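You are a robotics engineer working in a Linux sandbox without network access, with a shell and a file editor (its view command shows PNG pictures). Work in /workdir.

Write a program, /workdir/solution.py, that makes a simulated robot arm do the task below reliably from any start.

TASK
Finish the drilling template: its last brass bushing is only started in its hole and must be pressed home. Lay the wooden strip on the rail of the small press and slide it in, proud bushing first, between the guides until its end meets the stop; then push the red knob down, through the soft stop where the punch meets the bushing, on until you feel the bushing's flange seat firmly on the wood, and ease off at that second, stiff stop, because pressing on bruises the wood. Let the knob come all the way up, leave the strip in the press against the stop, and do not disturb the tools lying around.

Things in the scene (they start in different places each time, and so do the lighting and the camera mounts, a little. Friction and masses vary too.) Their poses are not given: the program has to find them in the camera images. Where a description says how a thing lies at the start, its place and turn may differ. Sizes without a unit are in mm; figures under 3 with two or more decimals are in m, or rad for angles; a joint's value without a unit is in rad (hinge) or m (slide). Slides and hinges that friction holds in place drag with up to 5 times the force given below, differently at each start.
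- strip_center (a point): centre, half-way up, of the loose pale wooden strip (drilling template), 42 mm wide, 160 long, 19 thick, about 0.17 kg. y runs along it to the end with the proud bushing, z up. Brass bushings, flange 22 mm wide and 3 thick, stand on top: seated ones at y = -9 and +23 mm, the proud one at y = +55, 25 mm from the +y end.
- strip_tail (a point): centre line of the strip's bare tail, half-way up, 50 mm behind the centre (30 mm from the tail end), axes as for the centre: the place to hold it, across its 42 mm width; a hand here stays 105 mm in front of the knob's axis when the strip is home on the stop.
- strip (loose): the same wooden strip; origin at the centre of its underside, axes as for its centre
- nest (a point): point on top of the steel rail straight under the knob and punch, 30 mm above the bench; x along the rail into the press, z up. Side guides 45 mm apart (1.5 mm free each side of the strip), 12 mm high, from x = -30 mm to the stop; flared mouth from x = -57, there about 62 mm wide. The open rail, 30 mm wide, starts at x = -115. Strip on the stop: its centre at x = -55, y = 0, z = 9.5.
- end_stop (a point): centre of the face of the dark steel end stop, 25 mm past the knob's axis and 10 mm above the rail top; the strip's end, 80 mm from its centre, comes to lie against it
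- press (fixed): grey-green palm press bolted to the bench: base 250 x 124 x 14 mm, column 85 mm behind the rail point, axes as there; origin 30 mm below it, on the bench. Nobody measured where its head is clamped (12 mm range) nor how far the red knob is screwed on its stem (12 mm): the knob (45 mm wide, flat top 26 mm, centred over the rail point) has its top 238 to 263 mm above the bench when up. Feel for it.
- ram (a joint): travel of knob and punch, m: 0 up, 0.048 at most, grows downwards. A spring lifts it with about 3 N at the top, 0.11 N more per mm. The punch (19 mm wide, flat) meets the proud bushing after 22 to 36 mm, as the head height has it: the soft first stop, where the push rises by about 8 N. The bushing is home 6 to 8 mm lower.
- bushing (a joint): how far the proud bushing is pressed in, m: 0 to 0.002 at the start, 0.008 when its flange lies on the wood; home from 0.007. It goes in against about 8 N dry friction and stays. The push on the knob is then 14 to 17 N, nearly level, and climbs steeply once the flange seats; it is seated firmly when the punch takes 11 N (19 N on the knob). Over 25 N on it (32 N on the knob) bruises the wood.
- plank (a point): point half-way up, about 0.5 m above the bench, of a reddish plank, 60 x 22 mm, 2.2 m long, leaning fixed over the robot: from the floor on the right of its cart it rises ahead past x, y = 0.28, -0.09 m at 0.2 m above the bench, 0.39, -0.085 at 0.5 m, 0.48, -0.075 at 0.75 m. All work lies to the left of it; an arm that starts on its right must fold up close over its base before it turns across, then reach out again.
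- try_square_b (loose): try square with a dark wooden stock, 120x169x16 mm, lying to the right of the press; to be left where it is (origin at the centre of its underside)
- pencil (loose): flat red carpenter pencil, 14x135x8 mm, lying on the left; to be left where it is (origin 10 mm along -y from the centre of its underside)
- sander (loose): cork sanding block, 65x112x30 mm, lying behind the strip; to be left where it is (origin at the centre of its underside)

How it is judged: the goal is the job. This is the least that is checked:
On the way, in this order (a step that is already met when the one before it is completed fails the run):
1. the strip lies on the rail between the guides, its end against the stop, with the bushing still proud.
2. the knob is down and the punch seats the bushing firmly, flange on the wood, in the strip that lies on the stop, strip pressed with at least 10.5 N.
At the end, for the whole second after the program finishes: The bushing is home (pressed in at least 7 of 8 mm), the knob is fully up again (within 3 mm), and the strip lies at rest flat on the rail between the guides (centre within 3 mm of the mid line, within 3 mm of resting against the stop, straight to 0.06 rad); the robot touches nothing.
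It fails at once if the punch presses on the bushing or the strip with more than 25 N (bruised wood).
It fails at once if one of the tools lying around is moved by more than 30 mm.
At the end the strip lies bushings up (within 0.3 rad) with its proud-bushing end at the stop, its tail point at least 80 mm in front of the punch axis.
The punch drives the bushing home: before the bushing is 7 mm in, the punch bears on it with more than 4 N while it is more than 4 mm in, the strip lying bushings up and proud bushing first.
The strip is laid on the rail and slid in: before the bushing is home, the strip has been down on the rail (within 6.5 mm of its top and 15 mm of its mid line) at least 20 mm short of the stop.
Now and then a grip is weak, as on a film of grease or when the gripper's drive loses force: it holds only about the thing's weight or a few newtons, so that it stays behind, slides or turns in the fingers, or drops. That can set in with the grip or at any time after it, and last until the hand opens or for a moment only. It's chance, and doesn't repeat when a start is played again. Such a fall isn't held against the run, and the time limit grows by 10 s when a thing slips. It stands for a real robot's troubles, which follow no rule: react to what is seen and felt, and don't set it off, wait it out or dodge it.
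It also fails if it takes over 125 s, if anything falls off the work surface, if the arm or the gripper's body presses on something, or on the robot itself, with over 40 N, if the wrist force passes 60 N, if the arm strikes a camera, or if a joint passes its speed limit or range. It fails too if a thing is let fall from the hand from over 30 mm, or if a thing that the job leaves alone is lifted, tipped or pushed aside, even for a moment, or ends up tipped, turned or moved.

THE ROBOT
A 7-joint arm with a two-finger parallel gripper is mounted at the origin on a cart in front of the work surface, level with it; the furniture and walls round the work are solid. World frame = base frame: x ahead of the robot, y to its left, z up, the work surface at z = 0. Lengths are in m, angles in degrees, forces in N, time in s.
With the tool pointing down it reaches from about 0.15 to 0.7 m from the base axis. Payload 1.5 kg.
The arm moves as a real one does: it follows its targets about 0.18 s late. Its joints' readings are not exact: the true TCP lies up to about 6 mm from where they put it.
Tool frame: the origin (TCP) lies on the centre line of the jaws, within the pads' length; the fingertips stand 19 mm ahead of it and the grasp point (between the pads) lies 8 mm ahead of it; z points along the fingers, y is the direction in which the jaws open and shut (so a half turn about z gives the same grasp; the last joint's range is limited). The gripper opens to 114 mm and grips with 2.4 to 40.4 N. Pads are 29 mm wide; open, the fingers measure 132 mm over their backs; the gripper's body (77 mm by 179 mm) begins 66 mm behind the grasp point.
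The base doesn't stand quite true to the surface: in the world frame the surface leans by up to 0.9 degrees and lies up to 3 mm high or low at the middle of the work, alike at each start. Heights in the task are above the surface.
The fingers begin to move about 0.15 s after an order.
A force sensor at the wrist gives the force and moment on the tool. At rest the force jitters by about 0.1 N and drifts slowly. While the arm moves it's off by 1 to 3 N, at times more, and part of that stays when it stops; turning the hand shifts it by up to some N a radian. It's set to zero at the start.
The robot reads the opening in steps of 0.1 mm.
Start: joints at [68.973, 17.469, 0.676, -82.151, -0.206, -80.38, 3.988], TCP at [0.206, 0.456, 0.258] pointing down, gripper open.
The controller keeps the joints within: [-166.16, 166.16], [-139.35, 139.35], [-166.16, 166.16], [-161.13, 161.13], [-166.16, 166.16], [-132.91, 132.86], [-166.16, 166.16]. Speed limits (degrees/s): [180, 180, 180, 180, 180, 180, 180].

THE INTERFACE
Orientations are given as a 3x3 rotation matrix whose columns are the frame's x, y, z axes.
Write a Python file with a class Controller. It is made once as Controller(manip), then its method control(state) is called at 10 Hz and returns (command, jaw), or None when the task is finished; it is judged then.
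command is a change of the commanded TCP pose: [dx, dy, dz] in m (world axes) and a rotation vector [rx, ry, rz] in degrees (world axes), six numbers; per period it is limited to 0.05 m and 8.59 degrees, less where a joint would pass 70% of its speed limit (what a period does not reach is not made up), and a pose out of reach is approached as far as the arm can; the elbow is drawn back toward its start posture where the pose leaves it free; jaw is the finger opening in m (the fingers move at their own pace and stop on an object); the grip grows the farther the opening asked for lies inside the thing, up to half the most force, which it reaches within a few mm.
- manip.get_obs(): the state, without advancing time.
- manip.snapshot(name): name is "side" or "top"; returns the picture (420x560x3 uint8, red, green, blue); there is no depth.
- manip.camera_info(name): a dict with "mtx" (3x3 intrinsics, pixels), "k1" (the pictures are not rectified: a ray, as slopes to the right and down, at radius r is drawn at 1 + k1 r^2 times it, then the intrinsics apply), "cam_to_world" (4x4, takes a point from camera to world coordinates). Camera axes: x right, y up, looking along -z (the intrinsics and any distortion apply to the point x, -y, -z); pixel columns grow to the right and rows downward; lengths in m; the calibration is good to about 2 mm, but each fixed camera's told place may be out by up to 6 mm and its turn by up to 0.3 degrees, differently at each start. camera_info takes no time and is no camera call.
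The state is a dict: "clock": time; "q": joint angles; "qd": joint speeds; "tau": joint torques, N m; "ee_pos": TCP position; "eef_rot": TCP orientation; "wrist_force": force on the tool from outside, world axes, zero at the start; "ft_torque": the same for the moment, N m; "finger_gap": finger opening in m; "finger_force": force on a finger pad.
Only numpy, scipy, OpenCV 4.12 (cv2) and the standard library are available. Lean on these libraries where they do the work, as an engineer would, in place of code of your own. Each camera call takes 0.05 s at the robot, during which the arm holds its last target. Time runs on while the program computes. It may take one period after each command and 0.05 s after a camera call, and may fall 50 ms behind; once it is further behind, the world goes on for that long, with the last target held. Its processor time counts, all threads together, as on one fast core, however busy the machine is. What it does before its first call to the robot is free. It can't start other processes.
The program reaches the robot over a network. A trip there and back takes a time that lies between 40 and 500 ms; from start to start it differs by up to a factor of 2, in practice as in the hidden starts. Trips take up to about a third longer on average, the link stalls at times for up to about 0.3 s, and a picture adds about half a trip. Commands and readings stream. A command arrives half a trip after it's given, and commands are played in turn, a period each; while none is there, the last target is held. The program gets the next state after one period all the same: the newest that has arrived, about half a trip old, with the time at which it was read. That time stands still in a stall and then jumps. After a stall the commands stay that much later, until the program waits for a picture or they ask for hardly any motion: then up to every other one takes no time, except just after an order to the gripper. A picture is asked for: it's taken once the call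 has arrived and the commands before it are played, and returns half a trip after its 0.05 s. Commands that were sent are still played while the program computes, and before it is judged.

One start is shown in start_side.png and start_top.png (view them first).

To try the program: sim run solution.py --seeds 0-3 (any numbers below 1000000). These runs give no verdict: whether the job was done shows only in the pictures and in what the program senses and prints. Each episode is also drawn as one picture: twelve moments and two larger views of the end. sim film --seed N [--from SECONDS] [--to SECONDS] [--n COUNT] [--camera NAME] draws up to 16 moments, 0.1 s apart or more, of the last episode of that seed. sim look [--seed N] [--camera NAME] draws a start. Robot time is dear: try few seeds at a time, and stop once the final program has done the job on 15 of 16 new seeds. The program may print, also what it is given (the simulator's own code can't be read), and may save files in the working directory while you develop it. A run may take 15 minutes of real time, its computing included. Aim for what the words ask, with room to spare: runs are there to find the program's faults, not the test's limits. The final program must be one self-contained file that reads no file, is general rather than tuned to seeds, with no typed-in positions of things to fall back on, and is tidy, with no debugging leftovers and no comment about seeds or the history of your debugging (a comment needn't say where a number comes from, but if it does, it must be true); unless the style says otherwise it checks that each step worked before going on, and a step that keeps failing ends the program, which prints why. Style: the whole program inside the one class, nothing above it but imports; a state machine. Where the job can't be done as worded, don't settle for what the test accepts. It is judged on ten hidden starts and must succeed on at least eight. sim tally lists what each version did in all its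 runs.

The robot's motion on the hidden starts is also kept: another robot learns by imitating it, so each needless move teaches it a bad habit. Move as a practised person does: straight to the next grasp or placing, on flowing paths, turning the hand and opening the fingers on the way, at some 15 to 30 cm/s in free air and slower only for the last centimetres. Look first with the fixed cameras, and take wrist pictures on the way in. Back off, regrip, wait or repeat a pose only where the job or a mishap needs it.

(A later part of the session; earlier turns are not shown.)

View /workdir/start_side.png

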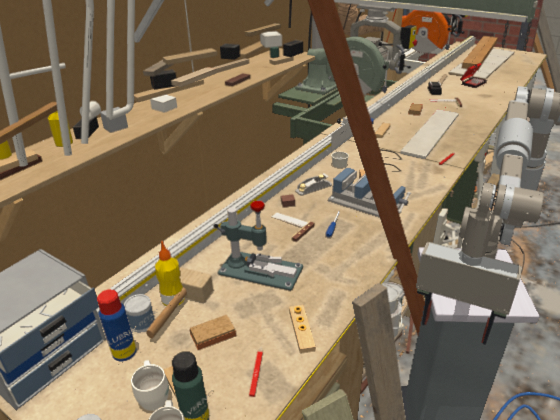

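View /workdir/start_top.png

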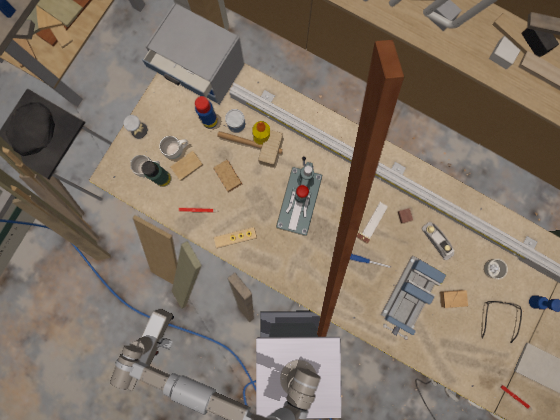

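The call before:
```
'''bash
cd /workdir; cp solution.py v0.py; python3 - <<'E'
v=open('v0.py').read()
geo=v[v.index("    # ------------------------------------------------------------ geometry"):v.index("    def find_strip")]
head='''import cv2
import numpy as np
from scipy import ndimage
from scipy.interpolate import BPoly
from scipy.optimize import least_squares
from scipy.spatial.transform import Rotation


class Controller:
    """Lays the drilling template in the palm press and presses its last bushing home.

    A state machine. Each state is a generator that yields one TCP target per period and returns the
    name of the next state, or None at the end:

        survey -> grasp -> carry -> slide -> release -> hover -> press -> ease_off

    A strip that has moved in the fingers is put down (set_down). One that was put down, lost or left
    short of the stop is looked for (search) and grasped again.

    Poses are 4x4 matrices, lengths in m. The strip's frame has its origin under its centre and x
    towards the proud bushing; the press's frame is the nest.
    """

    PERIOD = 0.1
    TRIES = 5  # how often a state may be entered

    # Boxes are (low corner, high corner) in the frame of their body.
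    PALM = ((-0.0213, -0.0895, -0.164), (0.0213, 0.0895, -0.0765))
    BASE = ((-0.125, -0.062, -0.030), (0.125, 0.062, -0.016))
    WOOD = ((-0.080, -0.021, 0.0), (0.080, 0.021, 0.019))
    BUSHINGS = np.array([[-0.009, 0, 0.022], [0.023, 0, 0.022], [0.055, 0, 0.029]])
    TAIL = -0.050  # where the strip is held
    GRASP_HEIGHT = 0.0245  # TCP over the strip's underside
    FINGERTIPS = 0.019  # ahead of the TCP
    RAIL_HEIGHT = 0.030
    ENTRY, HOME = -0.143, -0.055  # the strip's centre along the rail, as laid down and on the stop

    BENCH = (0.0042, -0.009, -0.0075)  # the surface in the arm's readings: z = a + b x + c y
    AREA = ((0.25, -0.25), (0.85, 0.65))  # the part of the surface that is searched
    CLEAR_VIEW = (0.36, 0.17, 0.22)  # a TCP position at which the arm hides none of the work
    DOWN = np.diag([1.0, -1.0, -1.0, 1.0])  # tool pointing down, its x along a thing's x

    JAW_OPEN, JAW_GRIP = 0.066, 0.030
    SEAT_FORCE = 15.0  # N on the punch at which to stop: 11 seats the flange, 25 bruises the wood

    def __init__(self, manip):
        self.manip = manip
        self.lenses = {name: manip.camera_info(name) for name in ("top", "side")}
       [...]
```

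```text
True [ 0.6286  0.0933  0.0278 -0.6461] [ 0.58    0.3264 -0.0035 -1.6659] 0.21550000000000002 [-0.179   0.1572 -0.03   -1.0198] 0.23
True [ 0.6665  0.0512  0.0278 -0.276 ] [ 0.6323  0.2075 -0.003  -1.0424] 0.22900000000000004 [-0.0753  0.1413 -0.03   -0.7664] 0.2
True [ 0.5903  0.0012  0.0289 -0.6166] [ 0.6094  0.2768 -0.0034 -1.4982] 0.21800000000000003 [-0.1436  0.2362 -0.03   -0.8817] 0.22
True [ 0.5633  0.0091  0.0291 -0.4214] [ 0.6156  0.2958 -0.0036 -0.9114] 0.22350000000000003 [-0.0695  0.2834 -0.03   -0.49  ] 0.22
True [ 0.6408  0.0233  0.0283 -0.6216] [ 0.654   0.2495 -0.0036 -1.189 ] 0.22900000000000004 [-0.1209  0.1919 -0.03   -0.5674] 0.2
True [ 0.5999  0.0687  0.0283 -0.5386] [ 0.6081  0.3    -0.0035 -1.4494] 0.22550000000000003 [-0.1115  0.2031 -0.03   -0.9109] 0.21
True [ 0.6317 -0.007   0.0286 -0.5022] [ 0.5585  0.2271 -0.0025 -0.596 ] 0.22900000000000004 [-0.1767  0.1703 -0.03   -0.0938] 0.21
True [ 0.6123  0.0968  0.028  -0.34  ] [ 0.6026  0.3414 -0.0038 -1.4455] 0.21750000000000003 [-0.0905  0.2276 -0.03   -1.1056] 0.23
True [ 0.6466  0.137   0.0274 -0.5601] [ 0.6211  0.3258 -0.0038 -1.2121] 0.21550000000000002 [-0.1218  0.1467 -0.03   -0.6521] 0.21
True [ 0.6923  0.0153  0.0279 -0.3399] [ 0.6062  0.2304 -0.003  -1.4774] 0.23000000000000004 [-0.1528  0.1744 -0.03   -1.1376] 0.22
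True [ 0.6124  0.0115  0.0286 -0.5931] [ 0.6042  0.3026 -0.0035 -1.2331] 0.23100000000000004 [-0.1695  0.2371 -0.03   -0.64  ] 0.2
True [ 0.5946  0.0415  0.0285 -0.64  ] [ 0.5684  0.2525 -0.0028 -0.8873] 0.21250000000000002 [-0.147   0.1539 -0.03   -0.2474] 0.21
seed 0: ran (45.92 s, 0.74 s of it while the program computed)
  peaks (forces smoothed over 0.04 s; joint_speed as a share of its limit): {'wrist_N': 6.09, 'joint_speed': 0.43}
  printed:
    [0.0 survey] [0.5 grasp] [5.8 carry] held [ 2.3  0.3 -0.7] [8.2 slide] stop 2.3 4.2 [11.4 release] [11.7 hover] home [-58.5   2.2  -0.1  26. ] Trouble: the strip is not seen on the stop.
    [14.2 search] found [-57.1   0.8  -1.9  16.1] [0.01 0.01 1.  ] [17.1 hover] home [-58.4   2.2  -0.1  25.1] Trouble: the strip is not seen on the stop.
    [20.7 search] found [-57.2   0.8  -1.9  15.1] [0.01 0.01 1.  ] [23.6 hover] home [-58.5   2.2  -0.1  26.5] Trouble: the strip is not seen on the stop.
    [27.3 search] found [-57.1   0.8  -2.   16.9] [0.01 0.01 1.  ] [30.1 hover] home [-58.4   2.2  -0.1  26.3] Trouble: the strip is not seen on the stop.
    [34.0 search] found [-57.1   0.8  -1.9  16.4] [0.01 0.01 1.  ] [37.1 hover] home [-58.5   2.2  -0.1  25.6] Trouble: the strip is not seen on the stop.
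    [40.6 search] found [-57.2   0.8  -1.9  17.3] [0.01 0.01 1.  ] Stopping: the step 'hover' keeps failing.
    [43.5 hover] /workdir/runs/1799215435_40768.pkl
seed 0 drawn, picture: /workdir/pics/film_17_0.png
1 run
31 4.06 grasp [-210.8  196.9   53.5] [-63.5 -30.   76.4] F [ 1.7 -1.5  1.5] M [-0.03  0.06  0.02] 66.0 0.0
32 4.15 grasp [-207.8  198.4   40.6] [-53.3 -24.5  79.3] F [ 2.  -1.8 -0.3] M [-0.    0.07  0.01] 66.0 0.0
33 4.27 grasp [-206.3  199.1   29. ] [-37.5 -17.3  76.2] F [ 1.9 -1.8  0.6] M [-0.02  0.06  0.02] 66.0 0.0
34 4.33 grasp [-205.6  199.5   19. ] [-29.2 -14.3  78.6] F [ 0.4 -1.6  0.2] M [-0.02  0.06  0.02] 66.0 0.0
35 4.47 grasp [-205.3  199.6   10.7] [-10.1  -8.3  67.4] F [ 1.4 -0.9 -0.9] M [0.05 0.16 0.03] 66.0 0.0
36 4.56 grasp [-205.2  199.6    4.1] [-5.  -5.1 60.9] F [ 0.9 -0.  -0.8] M [-0.    0.06  0.03] 66.0 0.0
37 4.67 grasp [-205.2  199.7   -0.7] [-1.3 -2.6 51.7] F [ 1.9 -2.3 -0.9] M [0.01 0.1  0.02] 66.0 0.0
38 4.76 grasp [-205.2  199.7   -3.9] [-0.3  0.1 44.3] F [ 1.2 -1.9  0.2] M [0.01 0.07 0.01] 66.0 0.0
39 4.87 grasp [-205.2  199.7   -5.5] [ 0.3  1.6 33.2] F [ 1.6 -1.4  0.1] M [0.01 0.08 0.02] 66.0 0.0
40 4.97 grasp [-205.2  199.7   -5.5] [-0.1  0.8 23.1] F [ 1.3 -1.3  0.2] M [-0.01  0.09  0.01] 66.0 0.0
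41 5.04 grasp [-205.2  199.7   -5.5] [-0.4  0.2 16.9] F [ 1.2 -2.  -0.4] M [0.   0.08 0.02] 66.0 0.0
42 5.17 grasp [-205.2  199.7   -5.5] [-0.6 -0.3  8.9] F [ 1.2 -2.8 -0.7] M [-0.    0.09  0.01] 66.0 0.0
43 5.26 grasp [-205.2  199.7   -5.5] [-0.4 -0.1  4.9] F [ 1.4 -1.7  0. ] M [0.   0.08 0.01] 66.0 0.0
44 5.38 grasp [-205.2  199.7   -5.5] [-0.3 -0.   1.8] F [ 0.8 -1.3  0. ] M [-0.01  0.07  0.02] 66.0 0.0
45 5.47 grasp [-205.2  199.7   -5.5] [-0.2 -0.2 -0.1] F [ 0.8 -1.6  0. ] M [-0.01  0.09  0.  ] 66.0 0.0
46 5.53 grasp [-205.2  199.7   -5.5] [-0.2 -0.3 -1.1] F [ 1.2 -1.7  0.2] M [-0.    0.08  0.01] 65.5 0.0
47 5.66 grasp [-205.2  199.7   -5.5] [-0.3 -0.7 -3.1] F [ 1.2 -1.2  0. ] M [-0.    0.08  0.02] 53.7 0.0
48 5.77 carry [-205.2  199.5   -2.7] [-0.7 -0.9 -6.7] F [ 0.7 -2.1 -0.8] M [0.01 0.1  0.06] 42.0 20.9
49 5.86 carry [-205.1  198.2    3.5] [ -0.6   0.6 -12.6] F [ 1.  -1.5 -1.3] M [-0.01  0.06  0.02] 42.0 20.1
50 5.95 carry [-204.8  193.7   12.5] [ -0.6   5.7 -20.7] F [ 1.5 -1.4 -1.6] M [-0.01  0.01  0.03] 42.0 20.1
51 6.05 carry [-204.2  184.1   22.3] [ -0.6  17.1 -29.4] F [ 1.2 -0.7 -1.7] M [ 0.06 -0.08  0.02] 42.0 20.1
52 6.12 carry [-203.3  169.1   31.2] [ -1.7  31.5 -37.7] F [ 0.8 -1.5 -2. ] M [-0.01 -0.    0.02] 42.0 20.1
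53 6.28 carry [-202.2  151.1   38. ] [ -3.1  48.9 -41.8] F [ 0.7 -1.6 -2.1] M [ 0.   -0.03  0.01] 42.0 20.1
54 6.36 carry [-201.   132.4   42.7] [ -4.3  66.6 -42.6] F [ 1.1 -1.3 -2.3] M [ 0.01 -0.05  0.01] 42.0 20.1
55 6.47 carry [-199.8  113.9   45.7] [ -5.5  81.8 -37.8] F [ 0.8 -1.6 -2. ] M [ 0.03 -0.06  0.02] 42.0 20.1
56 6.56 carry [-198.6   95.6   47.4] [ -7.2  93.9 -31.3] F [ 1.  -2.5 -2.3] M [ 0.05 -0.08  0.01] 42.0 20.1
57 6.67 carry [-197.5   78.3   48.1] [-10.   99.7 -22.2] F [ 1.4  0.  -2.1] M [-0.04 -0.18  0.03] 42.0 20.1
58 6.77 carry [-196.4   62.5   47.9] [ -8.8  99.8 -13.8] F [ 1.5 -1.6 -2.1] M [ 0.01 -0.03  0.02] 42.0 20.1
59 6.86 carry [-195.5   48.4   47. ] [-8.  98.  -7.2] F [ 1.9 -1.3 -0.4] M [-0.01 -0.02  0.01] 42.0 20.1
60 6.95 carry [-194.7   36.    45.5] [-7.4 93.7 -1.5] F [ 0.9 -1.3 -0.9] M [-0.02 -0.    0.01] 42.0 20.1
61 7.07 carry [-194.    25.3   43.5] [-6.3 83.1  3.9] F [ 1.  -1.5 -1. ] M [-0.03 -0.01  0.01] 42.0 20.1
62 7.16 carry [-193.4   16.3   41.1] [-5.1 75.4  7.7] F [0.7 0.7 0.3] M [-0.02 -0.01  0.01] 42.0 20.1
63 7.23 carry [-192.9    9.2   38.2] [-3.7 69.3 11.1] F [ 0.3  0.2 -2. ] M [-0.02 -0.02  0.02] 42.0 20.1
64 7.37 carry [-192.6    4.1   35.1] [-2.5 52.6 14. ] F [ 1.5 -0.3 -1.5] M [-0.01 -0.01  0.  ] 42.0 20.1
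65 7.45 carry [-192.4    1.1   31.8] [-2.5 43.7 16.4] F [ 0.2 -0.3 -1.7] M [-0.05 -0.01  0.01] 42.0 20.1
66 7.57 carry [-192.3    0.1   29.2] [-1.7 30.8 17.2] F [ 1.3 -0.4 -2.3] M [-0.05 -0.    0.01] 42.0 20.1
67 7.67 carry [-192.3   -0.    28. ] [-1.  20.9 16.3] F [ 0.6 -0.9 -2.6] M [-0.03 -0.02  0.01] 42.0 20.1
68 7.78 carry [-192.3   -0.    28. ] [-1.1 13.  13.3] F [ 1.  -0.5 -1.7] M [-0.03 -0.03  0.01] 42.0 20.1
69 7.85 carry [-192.3   -0.    28. ] [-1.5  9.1 10.8] F [ 1.4 -0.4 -1.5] M [-0.05 -0.02  0.01] 42.0 20.1
70 7.96 carry [-192.3   -0.    28. ] [-0.8  4.2  6.9] F [ 1.1 -0.8 -1.8] M [-0.07 -0.01  0.01] 42.0 20.1
71 8.06 carry [-192.3   -0.    28. ] [-0.4  1.7  4.1] F [ 1.1 -0.4 -2.2] M [-0.04 -0.03  0.02] 42.0 20.1
72 8.17 slide [-192.3   -0.3   25.7] [0.8 0.9 5.1] F [ 1.1 -0.8 -1.7] M [-0.03 -0.    0.02] 42.0 20.1
73 8.70 slide [-189.    -0.9   22.2] [-3.4  0.8  6.2] F [ 1.4 -0.6 -1.8] M [-0.03 -0.02  0.01] 42.0 20.1
74 8.76 slide [-182.    -0.9   22.1] [-10.5   0.8   6.1] F [ 1.3 -0.2 -1.7] M [-0.03 -0.01  0.02] 42.0 20.1
75 8.92 slide [-175.    -0.9   22.1] [-17.5   0.7   5.8] F [ 1.2 -0.7 -1.8] M [-0.02 -0.01  0.02] 42.0 20.1
76 9.00 slide [-168.    -0.9   22.1] [-24.4   0.8   5.6] F [ 1.3 -0.8 -1.6] M [-0.03 -0.02  0.01] 42.0 20.1
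77 9.11 slide [-161.    -0.9   22.1] [-30.8   1.4   4.5] F [ 1.  -1.  -1.6] M [-0.05 -0.01  0.  ] 42.0 20.1
78 9.21 slide [-154.    -0.9   22.1] [-36.7   1.5   2.2] F [ 1.  -1.3 -0.8] M [-0.05  0.1   0.02] 42.0 20.1
79 9.32 slide [-147.    -0.9   22.1] [-41.2   0.8   0. ] F [-0.3 -0.9  1. ] M [-0.14  0.14  0.02] 41.9 20.2
80 9.43 slide [-140.    -0.9   22.1] [-39.3   1.8  -0.3] F [ 0.9 -0.4  0.7] M [-0.06  0.13  0.01] 41.9 20.2
81 9.45 slide [-133.    -0.9   22.1] [-44.1   2.   -0.3] F [ 1.3  0.  -0.1] M [0.01 0.14 0.02] 41.9 20.2
82 9.62 slide [-126.    -0.9   22.1] [-38.1   0.6  -0.3] F [1.8 0.1 0.1] M [-0.04  0.1   0.02] 41.9 20.2
83 9.72 slide [-119.3   -0.9   22.1] [-38.1   0.3  -0.3] F [ 0.6 -1.  -1. ] M [-0.04  0.1   0.01] 41.9 20.2
84 9.79 slide [-114.1   -0.9   22.1] [-37.8   0.2  -0.3] F [ 0.5 -0.5 -0.6] M [-0.04  0.08  0.01] 41.9 20.2
85 9.92 slide [-110.7   -0.9   22.1] [-32.5   0.1  -0.2] F [ 0.7 -0.4 -1.1] M [-0.04  0.07  0.01] 41.9 20.2
86 10.02 slide [-108.8   -0.9   22.1] [-27.4   0.1  -0.2] F [ 0.3 -0.4 -1.5] M [-0.04  0.05  0.01] 41.9 20.2
87 10.08 slide [-108.8   -0.9   22.1] [-22.8   0.1  -0.2] F [ 0.9  0.  -1. ] M [-0.04  0.05  0.01] 41.9 20.2
88 10.22 slide [-108.8   -0.9   22.1] [-13.8   0.   -0.2] F [ 0.4 -0.8 -1.2] M [-0.04  0.05  0.01] 41.9 20.2
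89 10.28 slide [-108.8   -0.9   22.1] [-9.6 -0.1 -0.2] F [ 1.2 -0.7 -1.3] M [-0.02  0.05  0.02] 41.9 20.2
90 10.40 slide [-108.2   -0.9   22.1] [-3.5 -1.2 -0.1] F [ 0.6 -0.3 -1.2] M [0.03 0.02 0.  ] 41.9 20.2
91 10.52 slide [-107.4   -0.9   22.1] [-1.7 -1.1 -0.2] F [ 1.  -0.5 -1.4] M [-0.03  0.01  0.01] 41.9 20.2
92 10.62 slide [-106.6   -0.9   22.1] [-2.4 -0.6 -0.1] F [ 1.1 -0.6 -1.2] M [-0.05  0.02  0.04] 41.9 20.2
93 10.69 slide [-105.8   -0.9   22.1] [-3.2 -0.9 -0. ] F [ 1.1 -0.5 -0.9] M [-0.03  0.01  0.01] 41.9 20.2
94 10.82 slide [-105.5   -0.9   22.1] [-3.5 -1.   0.1] F [ 0.9 -0.6 -1.3] M [-0.02 -0.    0.01] 41.9 20.2
95 10.93 slide [-105.5   -0.9   22.1] [-3.5 -1.   0.1] F [ 0.7 -0.8 -1.3] M [-0.05 -0.04  0.03] 41.9 20.2
96 10.98 slide [-105.5   -0.9   22.1] [-3.5 -0.7  0. ] F [ 0.6 -0.8 -0.9] M [-0.1  -0.08  0.06] 41.9 20.2
97 11.11 slide [-105.5   -0.9   22.1] [-3.6  0.6 -0. ] F [ 0.5 -1.3 -1.4] M [-0.11 -0.08  0.06] 41.9 20.2
98 11.22 slide [-105.5   -0.9   22.1] [-3.5  0.9 -0.1] F [-1.2 -1.4 -1.1] M [-0.21 -0.2   0.13] 41.9 20.2
99 11.30 slide [-105.5   -0.9   22.1] [-3.5  0.9 -0.1] F [-1.7 -1.7  0. ] M [-0.23 -0.34  0.16] 41.9 20.2
100 11.42 release [-105.5   -0.9   22.1] [-3.5  0.9 -0.1] F [-2.8 -2.   0.3] M [-0.25 -0.52  0.18] 41.9 20.2
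101 11.52 release [-105.5   -0.9   22.1] [-3.4  0.9 -0.2] F [-4.  -1.7  0.7] M [-0.25 -0.67  0.21] 41.9 20.2
102 11.62 release [-105.5   -0.9   22.1] [-3.4  0.9 -0.2] F [-4.6 -1.7  0.7] M [-0.26 -0.77  0.22] 41.9 20.2
103 11.70 hover [-105.5   -0.9   26.2] [-3.4  1.  -4.4] F [-4.6 -1.7  0.7] M [-0.25 -0.77  0.21] 41.9 20.2
104 11.78 hover [-105.5   -1.    33.9] [ -3.4   1.1 -12. ] F [-4.4 -1.4  1. ] M [-0.24 -0.8   0.2 ] 41.9 20.2
105 11.92 hover [-105.5   -1.2   45.4] [  3.2   3.4 -22.8] F [3.5 1.6 0.4] M [0.16 0.18 0.1 ] 46.4 0.0
106 12.00 hover [-105.5   -1.3   60.9] [  6.4  -0.1 -37.9] F [ 3.1 -1.9 -1. ] M [-0.14  0.19  0.02] 55.1 0.0
107 12.12 hover [-105.5   -1.5   80.2] [  3.9  -0.2 -57.2] F [ 1.8 -0.7  0. ] M [-0.04  0.09  0.01] 64.9 0.0
108 12.19 hover [-105.2   -1.8  103.5] [  2.6   0.4 -80.3] F [ 1.7 -0.3 -0.6] M [0.01 0.11 0.01] 65.8 0.0
109 12.27 hover [-104.6   -2.1  130.4] [   0.5   -0.2 -105.2] F [ 0.7 -0.8 -1. ] M [-0.03  0.05  0.  ] 66.0 0.0
110 12.40 hover [-103.2   -2.3  157.3] [  -1.1    0.  -120. ] F [ 0.2 -0.7 -1.2] M [-0.03  0.06  0.01] 66.0 0.0
111 12.52 hover [-100.8   -2.6  182.5] [  -3.1    0.4 -128.3] F [ 0.4  0.2 -0.7] M [-0.03  0.07  0.02] 66.0 0.0
112 12.62 hover [-97.   -2.7 205.8] [  -6.5    0.3 -133.7] F [ 0.9 -0.8  0.4] M [-0.06  0.09  0.02] 66.0 0.0
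113 12.71 hover [-91.3  -2.8 226.9] [ -12.7    1.  -135.3] F [ 1.5 -1.5 -0. ] M [-0.02  0.06  0.01] 66.0 0.0
114 12.79 hover [-82.8  -2.7 245.2] [ -20.6    0.9 -133.5] F [ 0.1 -0.6 -0.5] M [-0.03  0.08  0.03] 63.5 0.0
115 12.87 hover [-71.2  -2.5 259.4] [ -31.3    0.6 -128.4] F [ 1.  -1.1 -0.2] M [-0.03  0.08  0.01] 56.4 0.0
116 13.01 hover [-57.1  -2.2 268.2] [ -43.9    0.7 -100.9] F [ 2.4 -1.4  0.1] M [-0.02  0.03  0.03] 40.7 0.0
117 13.09 hover [-42.5  -1.7 271.6] [-56.7  -0.8 -84.1] F [ 1.4  0.3 -0.1] M [-0.02  0.02  0.02] 31.4 0.0
118 13.21 hover [-29.2  -1.3 271.1] [-65.1  -0.9 -57.4] F [ 1.8 -0.8  0.6] M [-0.05 -0.01  0.02] 18.1 0.0
119 13.32 hover [-18.   -0.9 268. ] [-70.6   0.5 -33.3] F [ 1.  -0.2  0.1] M [ 0.03 -0.14  0.02] 6.0 0.0
120 13.42 hover [ -9.3  -0.6 263.5] [-68.7  -0.1 -12.9] F [1.3 0.5 0.3] M [-0.   -0.08  0.01] 0.7 0.0
121 13.47 hover [ -3.1  -0.3 258.1] [-68.5  -0.5   1. ] F [-0.1 -1.1  1. ] M [-0.04 -0.11  0.01] 0.5 0.0
122 13.62 hover [  0.6  -0.2 252.8] [-52.5   0.4  18.8] F [ 0.6 -0.8 -0.1] M [-0.01 -0.09  0.01] 0.5 0.0
123 13.69 hover [  2.3  -0.1 248.4] [-44.6  -0.2  23.8] F [ 1.  -0.1  0.6] M [-0.03 -0.11  0.  ] 0.5 0.0
124 13.82 hover [  2.8  -0.  245.4] [-28.5  -0.6  24. ] F [ 1.3 -1.5  0.1] M [-0.02 -0.12  0.01] 0.5 0.0
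125 13.92 hover [  2.8  -0.  243.9] [-17.2  -1.5  21.1] F [ 1.1 -1.5  0. ] M [-0.03 -0.12  0.01] 0.5 0.0
126 14.00 hover [  2.8  -0.  243.9] [-9.5 -2.8 17.3] F [ 1.4 -0.8  1. ] M [-0.06 -0.08  0.01] 0.5 0.0
127 14.12 hover [  2.8  -0.  243.9] [-4.1 -1.3 11.5] F [ 1.  -0.6  0. ] M [-0.03 -0.14  0.  ] 0.5 0.0
128 14.20 search [  2.8  -0.  246.5] [-1.6 -0.   6.8] F [ 1.2 -0.5  0.1] M [-0.03 -0.14  0.01] 0.5 0.0
129 14.81 search [  2.4  -0.2 252.8] [ 0.7  0.3 -8.6] F [ 1.4 -0.3  0.3] M [-0.03 -0.14  0.  ] 0.5 0.0
130 14.89 search [ -2.8  -2.4 260.8] [  5.8   2.3 -16.6] F [ 1.2 -0.7  0.5] M [-0.03 -0.13  0.01] 0.5 0.0
131 14.97 search [-15.7  -7.5 262. ] [ 18.8   7.4 -17.9] F [ 1.3 -0.7  0.3] M [-0.04 -0.14  0.03] 0.5 0.0
132 15.10 search [-32.2 -14.  259.3] [ 35.2  13.9 -15.3] F [ 1.3 -0.1  0.4] M [-0.01 -0.12  0.  ] 0.5 0.0
133 15.19 search [-52.1 -21.7 254.5] [ 54.1  20.3 -10.3] F [ 1.2 -0.3 -0.3] M [-0.04 -0.16  0.01] 0.5 0.0
134 15.30 search [-75.2 -30.8 248.1] [77.  28.8 -0.2] F [ 1.8 -0.6 -0.2] M [-0.02 -0.08  0.01] 0.5 0.0
135 15.40 search [-98.2 -39.8 241.3] [95.7 37.4 12.5] F [2.5 0.  0.9] M [ 0.04 -0.04  0.  ] 0.5 0.0
136 15.51 search [-119.8  -48.2  234.8] [105.1  41.8  24. ] F [ 1.6 -0.9  0.4] M [-0.03 -0.12  0.01] 0.5 0.0
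137 15.61 search [-139.7  -56.   228.6] [111.3  44.8  29.9] F [ 2.4 -0.3  0.5] M [-0.02 -0.1   0.01] 0.5 0.0
138 15.69 search [-158.2  -63.2  222.9] [115.2  46.6  33.1] F [ 2.4 -0.6 -0.4] M [-0.02 -0.1   0.02] 0.5 0.0
139 15.81 search [-175.1  -69.8  217.6] [107.6  44.4  32.8] F [ 1.4 -0.6  0.8] M [-0.03 -0.11  0.01] 0.5 0.0
140 15.86 search [-190.5  -75.9  212.7] [111.5  46.5  34.8] F [ 1.6  0.2 -0.5] M [-0.03 -0.13  0.01] 0.5 0.0
141 15.97 search [-204.4  -81.3  208.4] [99.9 44.3 32.4] F [ 0.   0.7 -0.8] M [ 0.03 -0.19  0.  ] 0.5 0.0
142 16.10 search [-216.8  -86.1  204.4] [85.8 37.3 28.1] F [ 2.  -0.2  0.2] M [-0.04 -0.08  0.02] 0.5 0.0
143 16.20 search [-227.7  -90.4  201. ] [78.4 33.2 25.8] F [ 1.6 -1.3 -0.8] M [-0.04 -0.07  0.01] 0.5 0.0
144 16.27 search [-237.   -94.   198.1] [74.9 31.2 24.6] F [ 2.  -1.1 -0.3] M [-0.04 -0.04  0.02] 0.5 0.0
145 16.40 search [-244.8  -97.1  195.6] [62.5 26.2 20.7] F [ 0.8 -2.   0.5] M [-0.04 -0.03  0.01] 0.5 0.0
< truncated lines 140-205 >
... 0.5 0.0
212 25.68 hover [-122.   -49.5  273.2] [-118.4  -45.   -27.3] F [-0.7 -1.7  0.1] M [-0.07  0.    0.02] 0.5 0.0
213 25.78 hover [-102.8  -41.9  273.1] [-120.4  -45.5  -16.7] F [ 0.5 -0.1  0. ] M [-0.05  0.03  0.02] 0.5 0.0
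214 25.78 hover [-85.1 -35.  272.3] [-138.   -52.5  -15.9] F [ 0.5 -0.1  0. ] M [-0.05  0.03  0.02] 0.5 0.0
215 25.98 hover [-69.  -28.6 270.9] [-111.9  -42.7   -1.5] F [-0.1 -0.9  0.5] M [-0.03  0.03  0.  ] 0.5 0.0
216 26.08 hover [-54.4 -22.8 269.1] [-102.2  -40.2    3.6] F [ 2.4 -1.3  1.4] M [0.   0.12 0.02] 0.5 0.0
217 26.18 hover [-41.4 -17.7 266.9] [-106.9  -43.1    6.9] F [-0.  -2.3 -0. ] M [-0.18 -0.1   0.  ] 0.5 0.0
218 26.28 hover [-30.  -13.1 264.3] [-106.   -40.7    9.9] F [ 0.1 -0.7  0.4] M [-0.06 -0.05  0.01] 0.5 0.0
219 26.38 hover [-20.2  -9.2 261.5] [-98.4 -37.5  12.5] F [ 2.4 -2.2  0.1] M [-0.05 -0.05  0.01] 0.5 0.0
220 26.48 hover [-12.   -6.  258.3] [-88.  -34.2  14.6] F [ 1.4 -0.2  0.9] M [-0.04 -0.07  0.  ] 0.5 0.0
221 26.58 hover [ -5.5  -3.4 255. ] [-76.6 -30.7  16.7] F [ 1.6 -0.9  0.5] M [-0.04 -0.08  0.01] 0.5 0.0
222 26.69 hover [ -0.9  -1.5 251.4] [-63.8 -26.3  18.6] F [ 0.6 -0.   0.2] M [-0.03 -0.1   0.  ] 0.5 0.0
223 26.78 hover [  1.7  -0.5 248. ] [-53.8 -22.   20.3] F [ 1.2 -1.5  0. ] M [-0.02 -0.11  0.01] 0.5 0.0
224 26.89 hover [  2.7  -0.1 245.3] [-40.8 -17.4  20.6] F [ 0.6  0.2 -0.2] M [-0.02 -0.12  0.01] 0.5 0.0
225 26.92 hover [  2.8  -0.  243.9] [-38.  -16.4  21.4] F [ 0.9 -0.2 -0.1] M [-0.03 -0.12  0.  ] 0.5 0.0
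226 26.92 hover [  2.8  -0.  243.9] [-38.  -16.4  21.4] F [ 0.9 -0.2 -0.1] M [-0.03 -0.12  0.  ] 0.5 0.0
227 27.19 hover [  2.8  -0.  243.9] [-13.6  -5.7  13.3] F [ 0.8 -0.9  1.1] M [-0.02 -0.13  0.01] 0.5 0.0
228 27.27 search [  2.8  -0.  246.5] [-9.1 -3.8  8.2] F [ 1.6 -0.3  0.2] M [-0.01 -0.12  0.01] 0.5 0.0
229 27.95 search [  2.4  -0.2 252.8] [ 0.8  1.3 -7.3] F [ 1.3 -0.8  0.6] M [-0.02 -0.14  0.01] 0.5 0.0
230 28.07 search [ -2.8  -2.4 260.8] [  5.8   3.1 -15.8] F [ 1.3 -0.7  0.3] M [-0.02 -0.14  0.01] 0.5 0.0
231 28.16 search [-15.7  -7.5 262. ] [ 18.7   8.  -17.3] F [ 1.2 -0.6  0.1] M [-0.03 -0.15  0.01] 0.5 0.0
232 28.26 search [-32.2 -14.  259.3] [ 35.1  14.3 -14.7] F [ 0.8 -0.5 -0. ] M [-0.01 -0.13  0.  ] 0.5 0.0
233 28.35 search [-52.1 -21.7 254.5] [53.8 20.8 -9.8] F [ 1.  -0.7 -0.5] M [-0.03 -0.15  0.01] 0.5 0.0
234 28.42 search [-75.2 -30.8 248.1] [76.8 29.6 -1.1] F [ 0.8 -0.9  1.1] M [-0.02 -0.13  0.01] 0.5 0.0
235 28.42 search [-98.2 -39.8 241.3] [99.8 38.7  5.7] F [ 0.8 -0.9  1.1] M [-0.02 -0.13  0.01] 0.5 0.0
236 28.42 search [-119.8  -48.2  234.8] [121.4  47.1  12.2] F [ 0.8 -0.9  1.1] M [-0.02 -0.13  0.01] 0.5 0.0
237 28.73 search [-139.7  -56.   228.6] [116.6  47.9  30.8] F [ 0.4 -1.3  0.7] M [-0.08 -0.17  0.  ] 0.5 0.0
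238 28.83 search [-158.2  -63.2  222.9] [126.7  54.7  36.5] F [ 1.1 -0.9  0.2] M [-0.02 -0.17  0.01] 0.5 0.0
239 28.96 search [-175.1  -69.8  217.6] [138.8  52.3  39.6] F [ 2.9 -0.8  1.2] M [-0.12  0.05  0.01] 0.5 0.0
240 29.05 search [-190.5  -75.9  212.7] [139.1  53.1  41. ] F [1.3 0.4 0.9] M [ 0.02 -0.12  0.02] 0.5 0.0
241 29.16 search [-204.4  -81.3  208.4] [129.7  51.3  39.9] F [ 3.3 -0.2  1. ] M [-0.02 -0.12  0.01] 0.5 0.0
242 29.26 search [-216.8  -86.1  204.4] [119.   49.1  37.7] F [ 0.3 -0.7  0.4] M [ 0.03 -0.16  0.01] 0.5 0.0
243 29.32 search [-227.7  -90.4  201. ] [118.1  47.8  37.6] F [ 1.  -1.7  1.4] M [-0.04 -0.1   0.01] 0.5 0.0
244 29.42 search [-237.   -94.   198.1] [107.7  42.9  34.4] F [ 1.1 -1.2  1.8] M [-0.02 -0.1   0.01] 0.5 0.0
245 29.50 search [-244.8  -97.1  195.6] [100.4  38.9  32.1] F [-0.4  0.2  0.4] M [-0.04 -0.08  0.01] 0.5 0.0
246 29.65 search [-251.1  -99.5  193.6] [80.7 31.  25.9] F [ 0.8 -0.2 -1.1] M [-0.04 -0.03  0.01] 0.5 0.0
247 29.76 search [-255.9 -101.4  192.1] [68.7 26.3 22.1] F [0.2 0.2 0.9] M [-0.03 -0.03  0.  ] 0.5 0.0
248 29.84 search [-259.1 -102.6  191.1] [60.1 22.9 19.4] F [ 1.1 -0.4 -0.2] M [-0.03 -0.    0.01] 0.5 0.0
249 29.96 search [-261.5 -103.6  190.3] [47.3 18.2 15.3] F [ 1.1  0.4 -0.5] M [-0.03 -0.01  0.02] 0.5 0.0
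250 30.06 search [-261.5 -103.6  190.3] [35.9 14.  11.6] F [ 1.1 -0.8  0.3] M [-0.04  0.    0.01] 0.5 0.0
251 30.14 search [-261.5 -103.6  190.3] [27.7 10.9  9. ] F [ 0.9 -1.1  0.9] M [-0.02  0.03  0.01] 0.5 0.0
252 30.15 hover [-261.5 -103.6  193.1] [27.  10.6  6. ] F [ 0.7 -1.3  0.4] M [-0.04  0.04  0.01] 0.5 0.0
253 31.50 hover [-261.4 -103.7  199.4] [-0.1  0.3 -9.1] F [ 1.4 -0.4  0.1] M [-0.03  0.06  0.02] 0.5 0.0
254 31.60 hover [-260.7 -103.5  209.4] [ -0.8   0.1 -19.1] F [ 1.5 -0.6  0. ] M [-0.04  0.06  0.02] 0.5 0.0
255 31.72 hover [-257.6 -102.4  222.7] [ -3.9  -1.  -32.4] F [ 1.3 -0.3  0. ] M [-0.03  0.07  0.01] 0.5 0.0
256 31.80 hover [-249.   -99.1  237.3] [-12.7  -4.5 -46.8] F [ 1.6 -0.5  0.2] M [-0.03  0.06  0.02] 0.5 0.0
257 31.82 hover [-233.4  -93.1  250.1] [-28.3 -10.7 -59.5] F [ 1.6 -0.   0.3] M [-0.02  0.06  0.01] 0.5 0.0
258 32.01 hover [-212.2  -84.9  259.8] [-49.8 -20.  -62. ] F [ 0.5 -0.7  0.2] M [-0.03  0.05 -0.  ] 0.5 0.0
259 32.08 hover [-188.1  -75.5  266.4] [-73.4 -28.5 -63.1] F [ 1.2 -0.3  0.4] M [-0.02  0.07  0.01] 0.5 0.0
260 32.20 hover [-164.7  -66.3  270.3] [-96.7 -37.3 -62.4] F [ 1.2 -0.7 -0.6] M [-0.05  0.03  0.02] 0.5 0.0
261 32.32 hover [-142.6  -57.6  272.3] [-117.1  -44.9  -55.9] F [ 1.7 -1.1 -1.7] M [-0.04  0.01  0.  ] 0.5 0.0
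262 32.42 hover [-122.   -49.5  273.2] [-131.9  -50.7  -43.3] F [ 0.3 -1.6  0.8] M [-0.06 -0.    0.01] 0.5 0.0
263 32.48 hover [-102.8  -41.9  273.1] [-145.1  -55.7  -35.2] F [ 0.5 -0.1  1.7] M [-0.05  0.    0.02] 0.5 0.0
264 32.58 hover [-85.1 -35.  272.3] [-146.9  -56.2  -21.1] F [ 0.4 -0.4  0.5] M [-0.06  0.01  0.02] 0.5 0.0
265 32.71 hover [-69.  -28.6 270.9] [-138.1  -52.5   -8.2] F [ 1.7 -0.5  0.7] M [-0.04  0.02  0.01] 0.5 0.0
266 32.82 hover [-54.4 -22.8 269.1] [-127.8  -49.2    0.1] F [ 1.9 -0.9  1.2] M [-0.02  0.01  0.  ] 0.5 0.0
267 32.88 hover [-41.4 -17.7 266.9] [-124.9  -49.3    4.9] F [ 2.7 -0.8 -0.4] M [-0.03  0.01  0.01] 0.5 0.0
268 33.02 hover [-30.  -13.1 264.3] [-107.6  -43.3   10.4] F [ 1.2 -0.9 -0.4] M [-0.02 -0.02  0.01] 0.5 0.0
269 33.06 hover [-20.2  -9.2 261.5] [-108.9  -44.    13.7] F [ 1.  -0.5  0.4] M [-0.04 -0.01  0.01] 0.5 0.0
270 33.20 hover [-12.   -6.  258.3] [-90.1 -36.5  17.1] F [1.8 0.5 0.1] M [-0.03 -0.05  0.01] 0.5 0.0
271 33.31 hover [ -5.5  -3.4 255. ] [-77.6 -31.5  19.5] F [ 1.   0.4 -0. ] M [-0.02 -0.06  0.  ] 0.5 0.0
272 33.38 hover [ -0.9  -1.5 251.4] [-70.2 -28.3  21.4] F [ 0.7 -1.1  0.3] M [-0.03 -0.09  0.  ] 0.5 0.0
273 33.51 hover [  1.7  -0.5 248. ] [-54.5 -22.1  21.5] F [ 0.5 -0.5  0.7] M [-0.02 -0.12  0.01] 0.5 0.0
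274 33.62 hover [  2.7  -0.1 245.3] [-41.3 -17.3  21.3] F [ 1.4  0.6 -0.2] M [-0.02 -0.12  0.  ] 0.5 0.0
275 33.72 hover [  2.8  -0.  243.9] [-30.2 -13.2  19.8] F [ 1.2 -0.4  0.1] M [-0.03 -0.12  0.01] 0.5 0.0
276 33.82 hover [  2.8  -0.  243.9] [-21.2  -9.   16.6] F [2.6 0.1 1. ] M [-0.02 -0.13  0.01] 0.5 0.0
277 33.92 hover [  2.8  -0.  243.9] [-13.7  -5.7  13.3] F [ 1.8 -0.5  1.1] M [-0.03 -0.11  0.02] 0.5 0.0
278 34.02 search [  2.8  -0.  246.5] [-7.4 -3.1  7.1] F [ 1.4 -1.2  1. ] M [-0.02 -0.11  0.01] 0.5 0.0
279 34.76 search [  2.4  -0.2 252.8] [ 0.7  1.  -7.7] F [ 1.5 -0.3  0.5] M [-0.02 -0.12  0.01] 0.5 0.0
280 34.87 search [ -2.8  -2.4 260.8] [  5.7   2.9 -16.1] F [ 1.1 -0.4  0.4] M [-0.02 -0.13  0.  ] 0.5 0.0
281 34.94 search [-15.7  -7.5 262. ] [ 18.6   7.9 -17.5] F [ 1.4 -0.6  0. ] M [-0.02 -0.13 -0.  ] 0.5 0.0
282 35.04 search [-32.2 -14.  259.3] [ 35.1  14.3 -14.9] F [ 1.3 -0.3  0.4] M [-0.02 -0.12 -0.  ] 0.5 0.0
283 35.14 search [-52.1 -21.7 254.5] [ 54.   20.9 -10.3] F [ 1.7 -0.9 -0.3] M [-0.04 -0.16  0.  ] 0.5 0.0
284 35.25 search [-75.2 -30.8 248.1] [76.5 29.5 -0.6] F [ 1.5 -0.9  0.9] M [-0.   -0.11  0.02] 0.5 0.0
285 35.37 search [-98.2 -39.8 241.3] [95.6 37.1 13.1] F [2.8 0.5 1.7] M [ 0.03 -0.    0.02] 0.5 0.0
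286 35.45 search [-119.8  -48.2  234.8] [107.1  42.8  23.4] F [ 1.2 -1.5  0.8] M [-0.04 -0.14  0.02] 0.5 0.0
287 35.55 search [-139.7  -56.   228.6] [113.6  46.2  29.9] F [ 2.4 -0.7  1. ] M [-0.01 -0.09  0.01] 0.5 0.0
288 35.64 search [-158.2  -63.2  222.9] [116.7  47.5  33.2] F [ 2.3 -0.2  0.2] M [-0.01 -0.1   0.01] 0.5 0.0
289 35.77 search [-175.1  -69.8  217.6] [107.7  44.6  32.7] F [ 2.2 -0.1 -0.6] M [-0.04 -0.09  0.01] 0.5 0.0
290 35.86 search [-190.5  -75.9  212.7] [101.8  43.8  32.2] F [ 0.3 -0.   0.2] M [-0.03 -0.12  0.02] 0.5 0.0
291 35.95 search [-204.4  -81.3  208.4] [95.3 41.9 30.8] F [0.7 0.4 0.6] M [-0.03 -0.11  0.  ] 0.5 0.0
292 36.05 search [-216.8  -86.1  204.4] [88.1 37.6 28.7] F [ 1.2 -0.1  1. ] M [-0.03 -0.09  0.01] 0.5 0.0
293 36.15 search [-227.7  -90.4  201. ] [80.5 33.7 26.2] F [ 0.3 -1.4  0.2] M [-0.03 -0.06  0.02] 0.5 0.0
294 36.27 search [-237.   -94.   198.1] [68.1 28.6 22.4] F [ 1.  -0.9  0.5] M [-0.04 -0.05  0.  ] 0.5 0.0
295 36.32 search [-244.8  -97.1  195.6] [69.2 28.9 22.7] F [ 2.2 -1.2  0.2] M [-0.04 -0.03  0.  ] 0.5 0.0
296 36.46 search [-251.1  -99.5  193.6] [54.5 23.  18.1] F [ 1.6 -1.2 -0.1] M [-0.03 -0.02  0.01] 0.5 0.0
297 36.55 search [-255.9 -101.4  192.1] [47.  20.  15.7] F [ 2.2 -0.4  0.2] M [-0.04 -0.    0.02] 0.5 0.0
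298 36.67 search [-259.1 -102.6  191.1] [35.5 15.  11.8] F [ 2.1 -0.4 -0.3] M [-0.04  0.02 -0.  ] 0.5 0.0
299 36.75 search [-261.5 -103.6  190.3] [30.4 12.7 10. ] F [ 0.7 -0.8 -0.3] M [-0.04  0.01  0.01] 0.5 0.0
300 36.81 search [-261.5 -103.6  190.3] [25.2 10.4  8.3] F [ 1.3 -1.   0. ] M [-0.04  0.03  0.01] 0.5 0.0
301 36.96 search [-261.5 -103.6  190.3] [14.1  5.8  4.7] F [ 1.3 -0.3  0.3] M [-0.04  0.03  0.01] 0.5 0.0
302 37.07 hover [-261.5 -103.6  193.1] [8.3 3.5 0. ] F [ 1.6 -0.8  0.1] M [-0.05  0.03  0.02] 0.5 0.0
303 38.09 hover [-261.4 -103.7  199.4] [-0.1  0.3 -9.1] F [ 1.4 -0.5  0.1] M [-0.03  0.06  0.03] 0.5 0.0
304 38.23 hover [-260.7 -103.5  209.4] [ -0.8   0.1 -19.1] F [ 1.2 -0.8  0.3] M [-0.05  0.05  0.01] 0.5 0.0
305 38.33 hover [-257.6 -102.4  222.7] [ -3.9  -1.  -32.4] F [ 1.6 -0.4 -0.2] M [-0.03  0.06  0.02] 0.5 0.0
306 38.41 hover [-249.   -99.1  237.3] [-12.6  -4.3 -46.9] F [ 1.8 -0.7  0.1] M [-0.03  0.07  0.03] 0.5 0.0
307 38.53 hover [-233.4  -93.1  250.1] [-29.  -12.4 -58.3] F [ 0.9 -1.1  0.2] M [-0.08  0.03  0.01] 0.5 0.0
308 38.60 hover [-212.2  -84.9  259.8] [-50.  -20.3 -64.7] F [ 0.9 -0.7 -1. ] M [-0.03  0.05  0.01] 0.5 0.0
309 38.73 hover [-188.1  -75.5  266.4] [-73.4 -28.4 -60.7] F [ 1.  -0.2 -0.7] M [-0.05  0.05  0.01] 0.5 0.0
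310 38.83 hover [-164.7  -66.3  270.3] [-94.1 -35.7 -52.6] F [ 0.4 -0.2 -0.3] M [-0.01  0.04  0.01] 0.5 0.0
311 38.91 hover [-142.6  -57.6  272.3] [-110.9  -42.3  -42.3] F [ 0.9 -1.6  0.8] M [-0.08 -0.01  0.02] 0.5 0.0
312 39.02 hover [-122.   -49.5  273.2] [-118.7  -45.1  -28.3] F [ 1.  -0.5 -0.1] M [-0.06  0.    0.01] 0.5 0.0
313 39.12 hover [-102.8  -41.9  273.1] [-118.8  -44.8  -16.3] F [ 0.3 -0.9 -0.3] M [-0.04  0.02  0.01] 0.5 0.0
314 39.17 hover [-85.1 -35.  272.3] [-127.9  -48.3  -11.8] F [-0.7 -0.6 -0.4] M [-0.06  0.02  0.02] 0.5 0.0
315 39.32 hover [-69.  -28.6 270.9] [-109.8  -42.1   -1.2] F [ 0.8 -0.7 -0.3] M [-0.02  0.03  0.02] 0.5 0.0
316 39.40 hover [-54.4 -22.8 269.1] [-104.5  -41.8    3.5] F [ 2.4 -1.7  0.9] M [-0.04  0.1   0.02] 0.5 0.0
317 39.52 hover [-41.4 -17.7 266.9] [-93.3 -37.4   7.8] F [ 0.5 -1.  -0.1] M [-0.02 -0.01  0.01] 0.5 0.0
318 39.59 hover [-30.  -13.1 264.3] [-89.8 -36.1  10.9] F [ 1.3 -0.4  0.6] M [-0.03 -0.02  0.  ] 0.5 0.0
319 39.72 hover [-20.2  -9.2 261.5] [-76.6 -30.8  13.5] F [ 2.4 -0.4  0.1] M [-0.03 -0.05  0.01] 0.5 0.0
320 39.82 hover [-12.   -6.  258.3] [-67.5 -27.1  15.4] F [ 0.6 -2.3  0.2] M [-0.01 -0.07  0.01] 0.5 0.0
321 39.93 hover [ -5.5  -3.4 255. ] [-55.8 -22.3  16. ] F [ 1.6 -0.4  0.8] M [-0.03 -0.1   0.  ] 0.5 0.0
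322 40.02 hover [ -0.9  -1.5 251.4] [-48.6 -19.7  17.3] F [ 0.9 -0.4  0.1] M [-0.02 -0.11 -0.  ] 0.5 0.0
323 40.09 hover [  1.7  -0.5 248. ] [-41.8 -17.4  18.8] F [ 1.  -0.8 -0.1] M [-0.02 -0.11  0.02] 0.5 0.0
324 40.20 hover [  2.7  -0.1 245.3] [-31.2 -13.5  18.7] F [ 1.5 -0.5  0.8] M [-0.03 -0.11  0.01] 0.5 0.0
325 40.30 hover [  2.8  -0.  243.9] [-22.4  -9.5  17.1] F [ 0.2 -0.   0.1] M [-0.01 -0.13 -0.  ] 0.5 0.0
326 40.43 hover [  2.8  -0.  243.9] [-12.5  -5.2  12.8] F [ 1.2 -0.5  0.2] M [-0.02 -0.14  0.01] 0.5 0.0
327 40.52 hover [  2.8  -0.  243.9] [-7.8 -3.3  9.9] F [ 1.9 -0.5  0.7] M [-0.02 -0.12  0.  ] 0.5 0.0
328 40.62 search [  2.8  -0.  246.5] [-3.6 -1.5  3.6] F [ 1.3 -0.4 -0.1] M [-0.02 -0.12  0.02] 0.5 0.0
329 41.14 search [  2.4  -0.2 252.8] [ 0.8  1.3 -7.3] F [ 0.9 -0.7  0.3] M [-0.03 -0.15  0.01] 0.5 0.0
330 41.28 search [ -2.8  -2.4 260.8] [  5.8   3.1 -15.8] F [ 1.4 -0.5  0.1] M [-0.03 -0.14  0.01] 0.5 0.0
331 41.38 search [-15.7  -7.5 262. ] [ 18.7   8.  -17.4] F [ 1.4 -0.6  0.2] M [-0.03 -0.14  0.02] 0.5 0.0
332 41.49 search [-32.2 -14.  259.3] [ 35.1  14.3 -14.7] F [ 1.3 -0.3 -0. ] M [-0.01 -0.12  0.01] 0.5 0.0
333 41.60 search [-52.1 -21.7 254.5] [53.8 20.7 -9.5] F [ 1.3 -0.5 -0.4] M [-0.03 -0.15  0.02] 0.5 0.0
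334 41.70 search [-75.2 -30.8 248.1] [76.5 29.6  0. ] F [ 1.8 -0.3  0. ] M [ 0.   -0.11  0.  ] 0.5 0.0
335 41.79 search [-98.2 -39.8 241.3] [96.9 37.3 11.5] F [ 1.3 -0.9  0.2] M [-0.03 -0.07  0.  ] 0.5 0.0
336 41.88 search [-119.8  -48.2  234.8] [110.4  43.7  23.1] F [ 1.2 -1.1  1. ] M [-0.03 -0.12 -0.  ] 0.5 0.0
337 42.01 search [-139.7  -56.   228.6] [111.   45.   29.6] F [ 2.2 -0.2  0.1] M [-0.03 -0.1   0.01] 0.5 0.0
338 42.10 search [-158.2  -63.2  222.9] [112.3  46.   32.4] F [ 0.9 -0.7  0.5] M [-0.02 -0.1   0.01] 0.5 0.0
339 42.20 search [-175.1  -69.8  217.6] [107.8  44.8  33. ] F [1.7 1.  0.5] M [-0.03 -0.11  0.  ] 0.5 0.0
340 42.29 search [-190.5  -75.9  212.7] [101.7  43.9  32.4] F [ 2.5 -0.1  0.6] M [-0.03 -0.12  0.02] 0.5 0.0
341 42.40 search [-204.4  -81.3  208.4] [92.1 40.2 30. ] F [ 1.  -0.8  0.1] M [-0.04 -0.08  0.02] 0.5 0.0
342 42.50 search [-216.8  -86.1  204.4] [84.8 36.4 27.8] F [ 1.  -1.8  0. ] M [-0.03 -0.11  0.01] 0.5 0.0
343 42.58 search [-227.7  -90.4  201. ] [80.5 33.7 26.4] F [ 1.4 -1.5  0.1] M [-0.04 -0.06  0.01] 0.5 0.0
344 42.66 search [-237.   -94.   198.1] [76.5 31.9 25.2] F [ 2.3 -0.7  0.3] M [-0.04 -0.06  0.02] 0.5 0.0
345 42.78 search [-244.8  -97.1  195.6] [64.7 27.2 21.5] F [ 1.7 -0.3  0. ] M [-0.03 -0.04  0.01] 0.5 0.0
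346 42.88 search [-251.1  -99.5  193.6] [58.3 24.5 19.5] F [1.2 0.3 0.1] M [-0.04 -0.02  0.01] 0.5 0.0
347 42.97 search [-255.9 -101.4  192.1] [50.8 21.4 16.9] F [0.6 0.3 0. ] M [-0.04 -0.01  0.01] 0.5 0.0
348 43.10 search [-259.1 -102.6  191.1] [38.1 15.8 12.5] F [ 1.6 -0.6  0.2] M [-0.04  0.01  0.01] 0.5 0.0
349 43.20 search [-261.5 -103.6  190.3] [30.4 12.5 10. ] F [ 1.  -0.1 -0. ] M [-0.05  0.02  0.02] 0.5 0.0
350 43.30 search [-261.5 -103.6  190.3] [21.7  8.9  7.1] F [ 2.1 -1.3  0.8] M [-0.03  0.02  0.01] 0.5 0.0
351 43.40 search [-261.5 -103.6  190.3] [14.6  6.   4.8] F [ 1.7 -0.6 -0.1] M [-0.04  0.03  0.01] 0.5 0.0
352 43.51 hover [-261.5 -103.6  190.3] [8.6 3.6 2.9] F [ 1.1 -0.4  0. ] M [-0.03  0.03  0.01] 0.5 0.0
```

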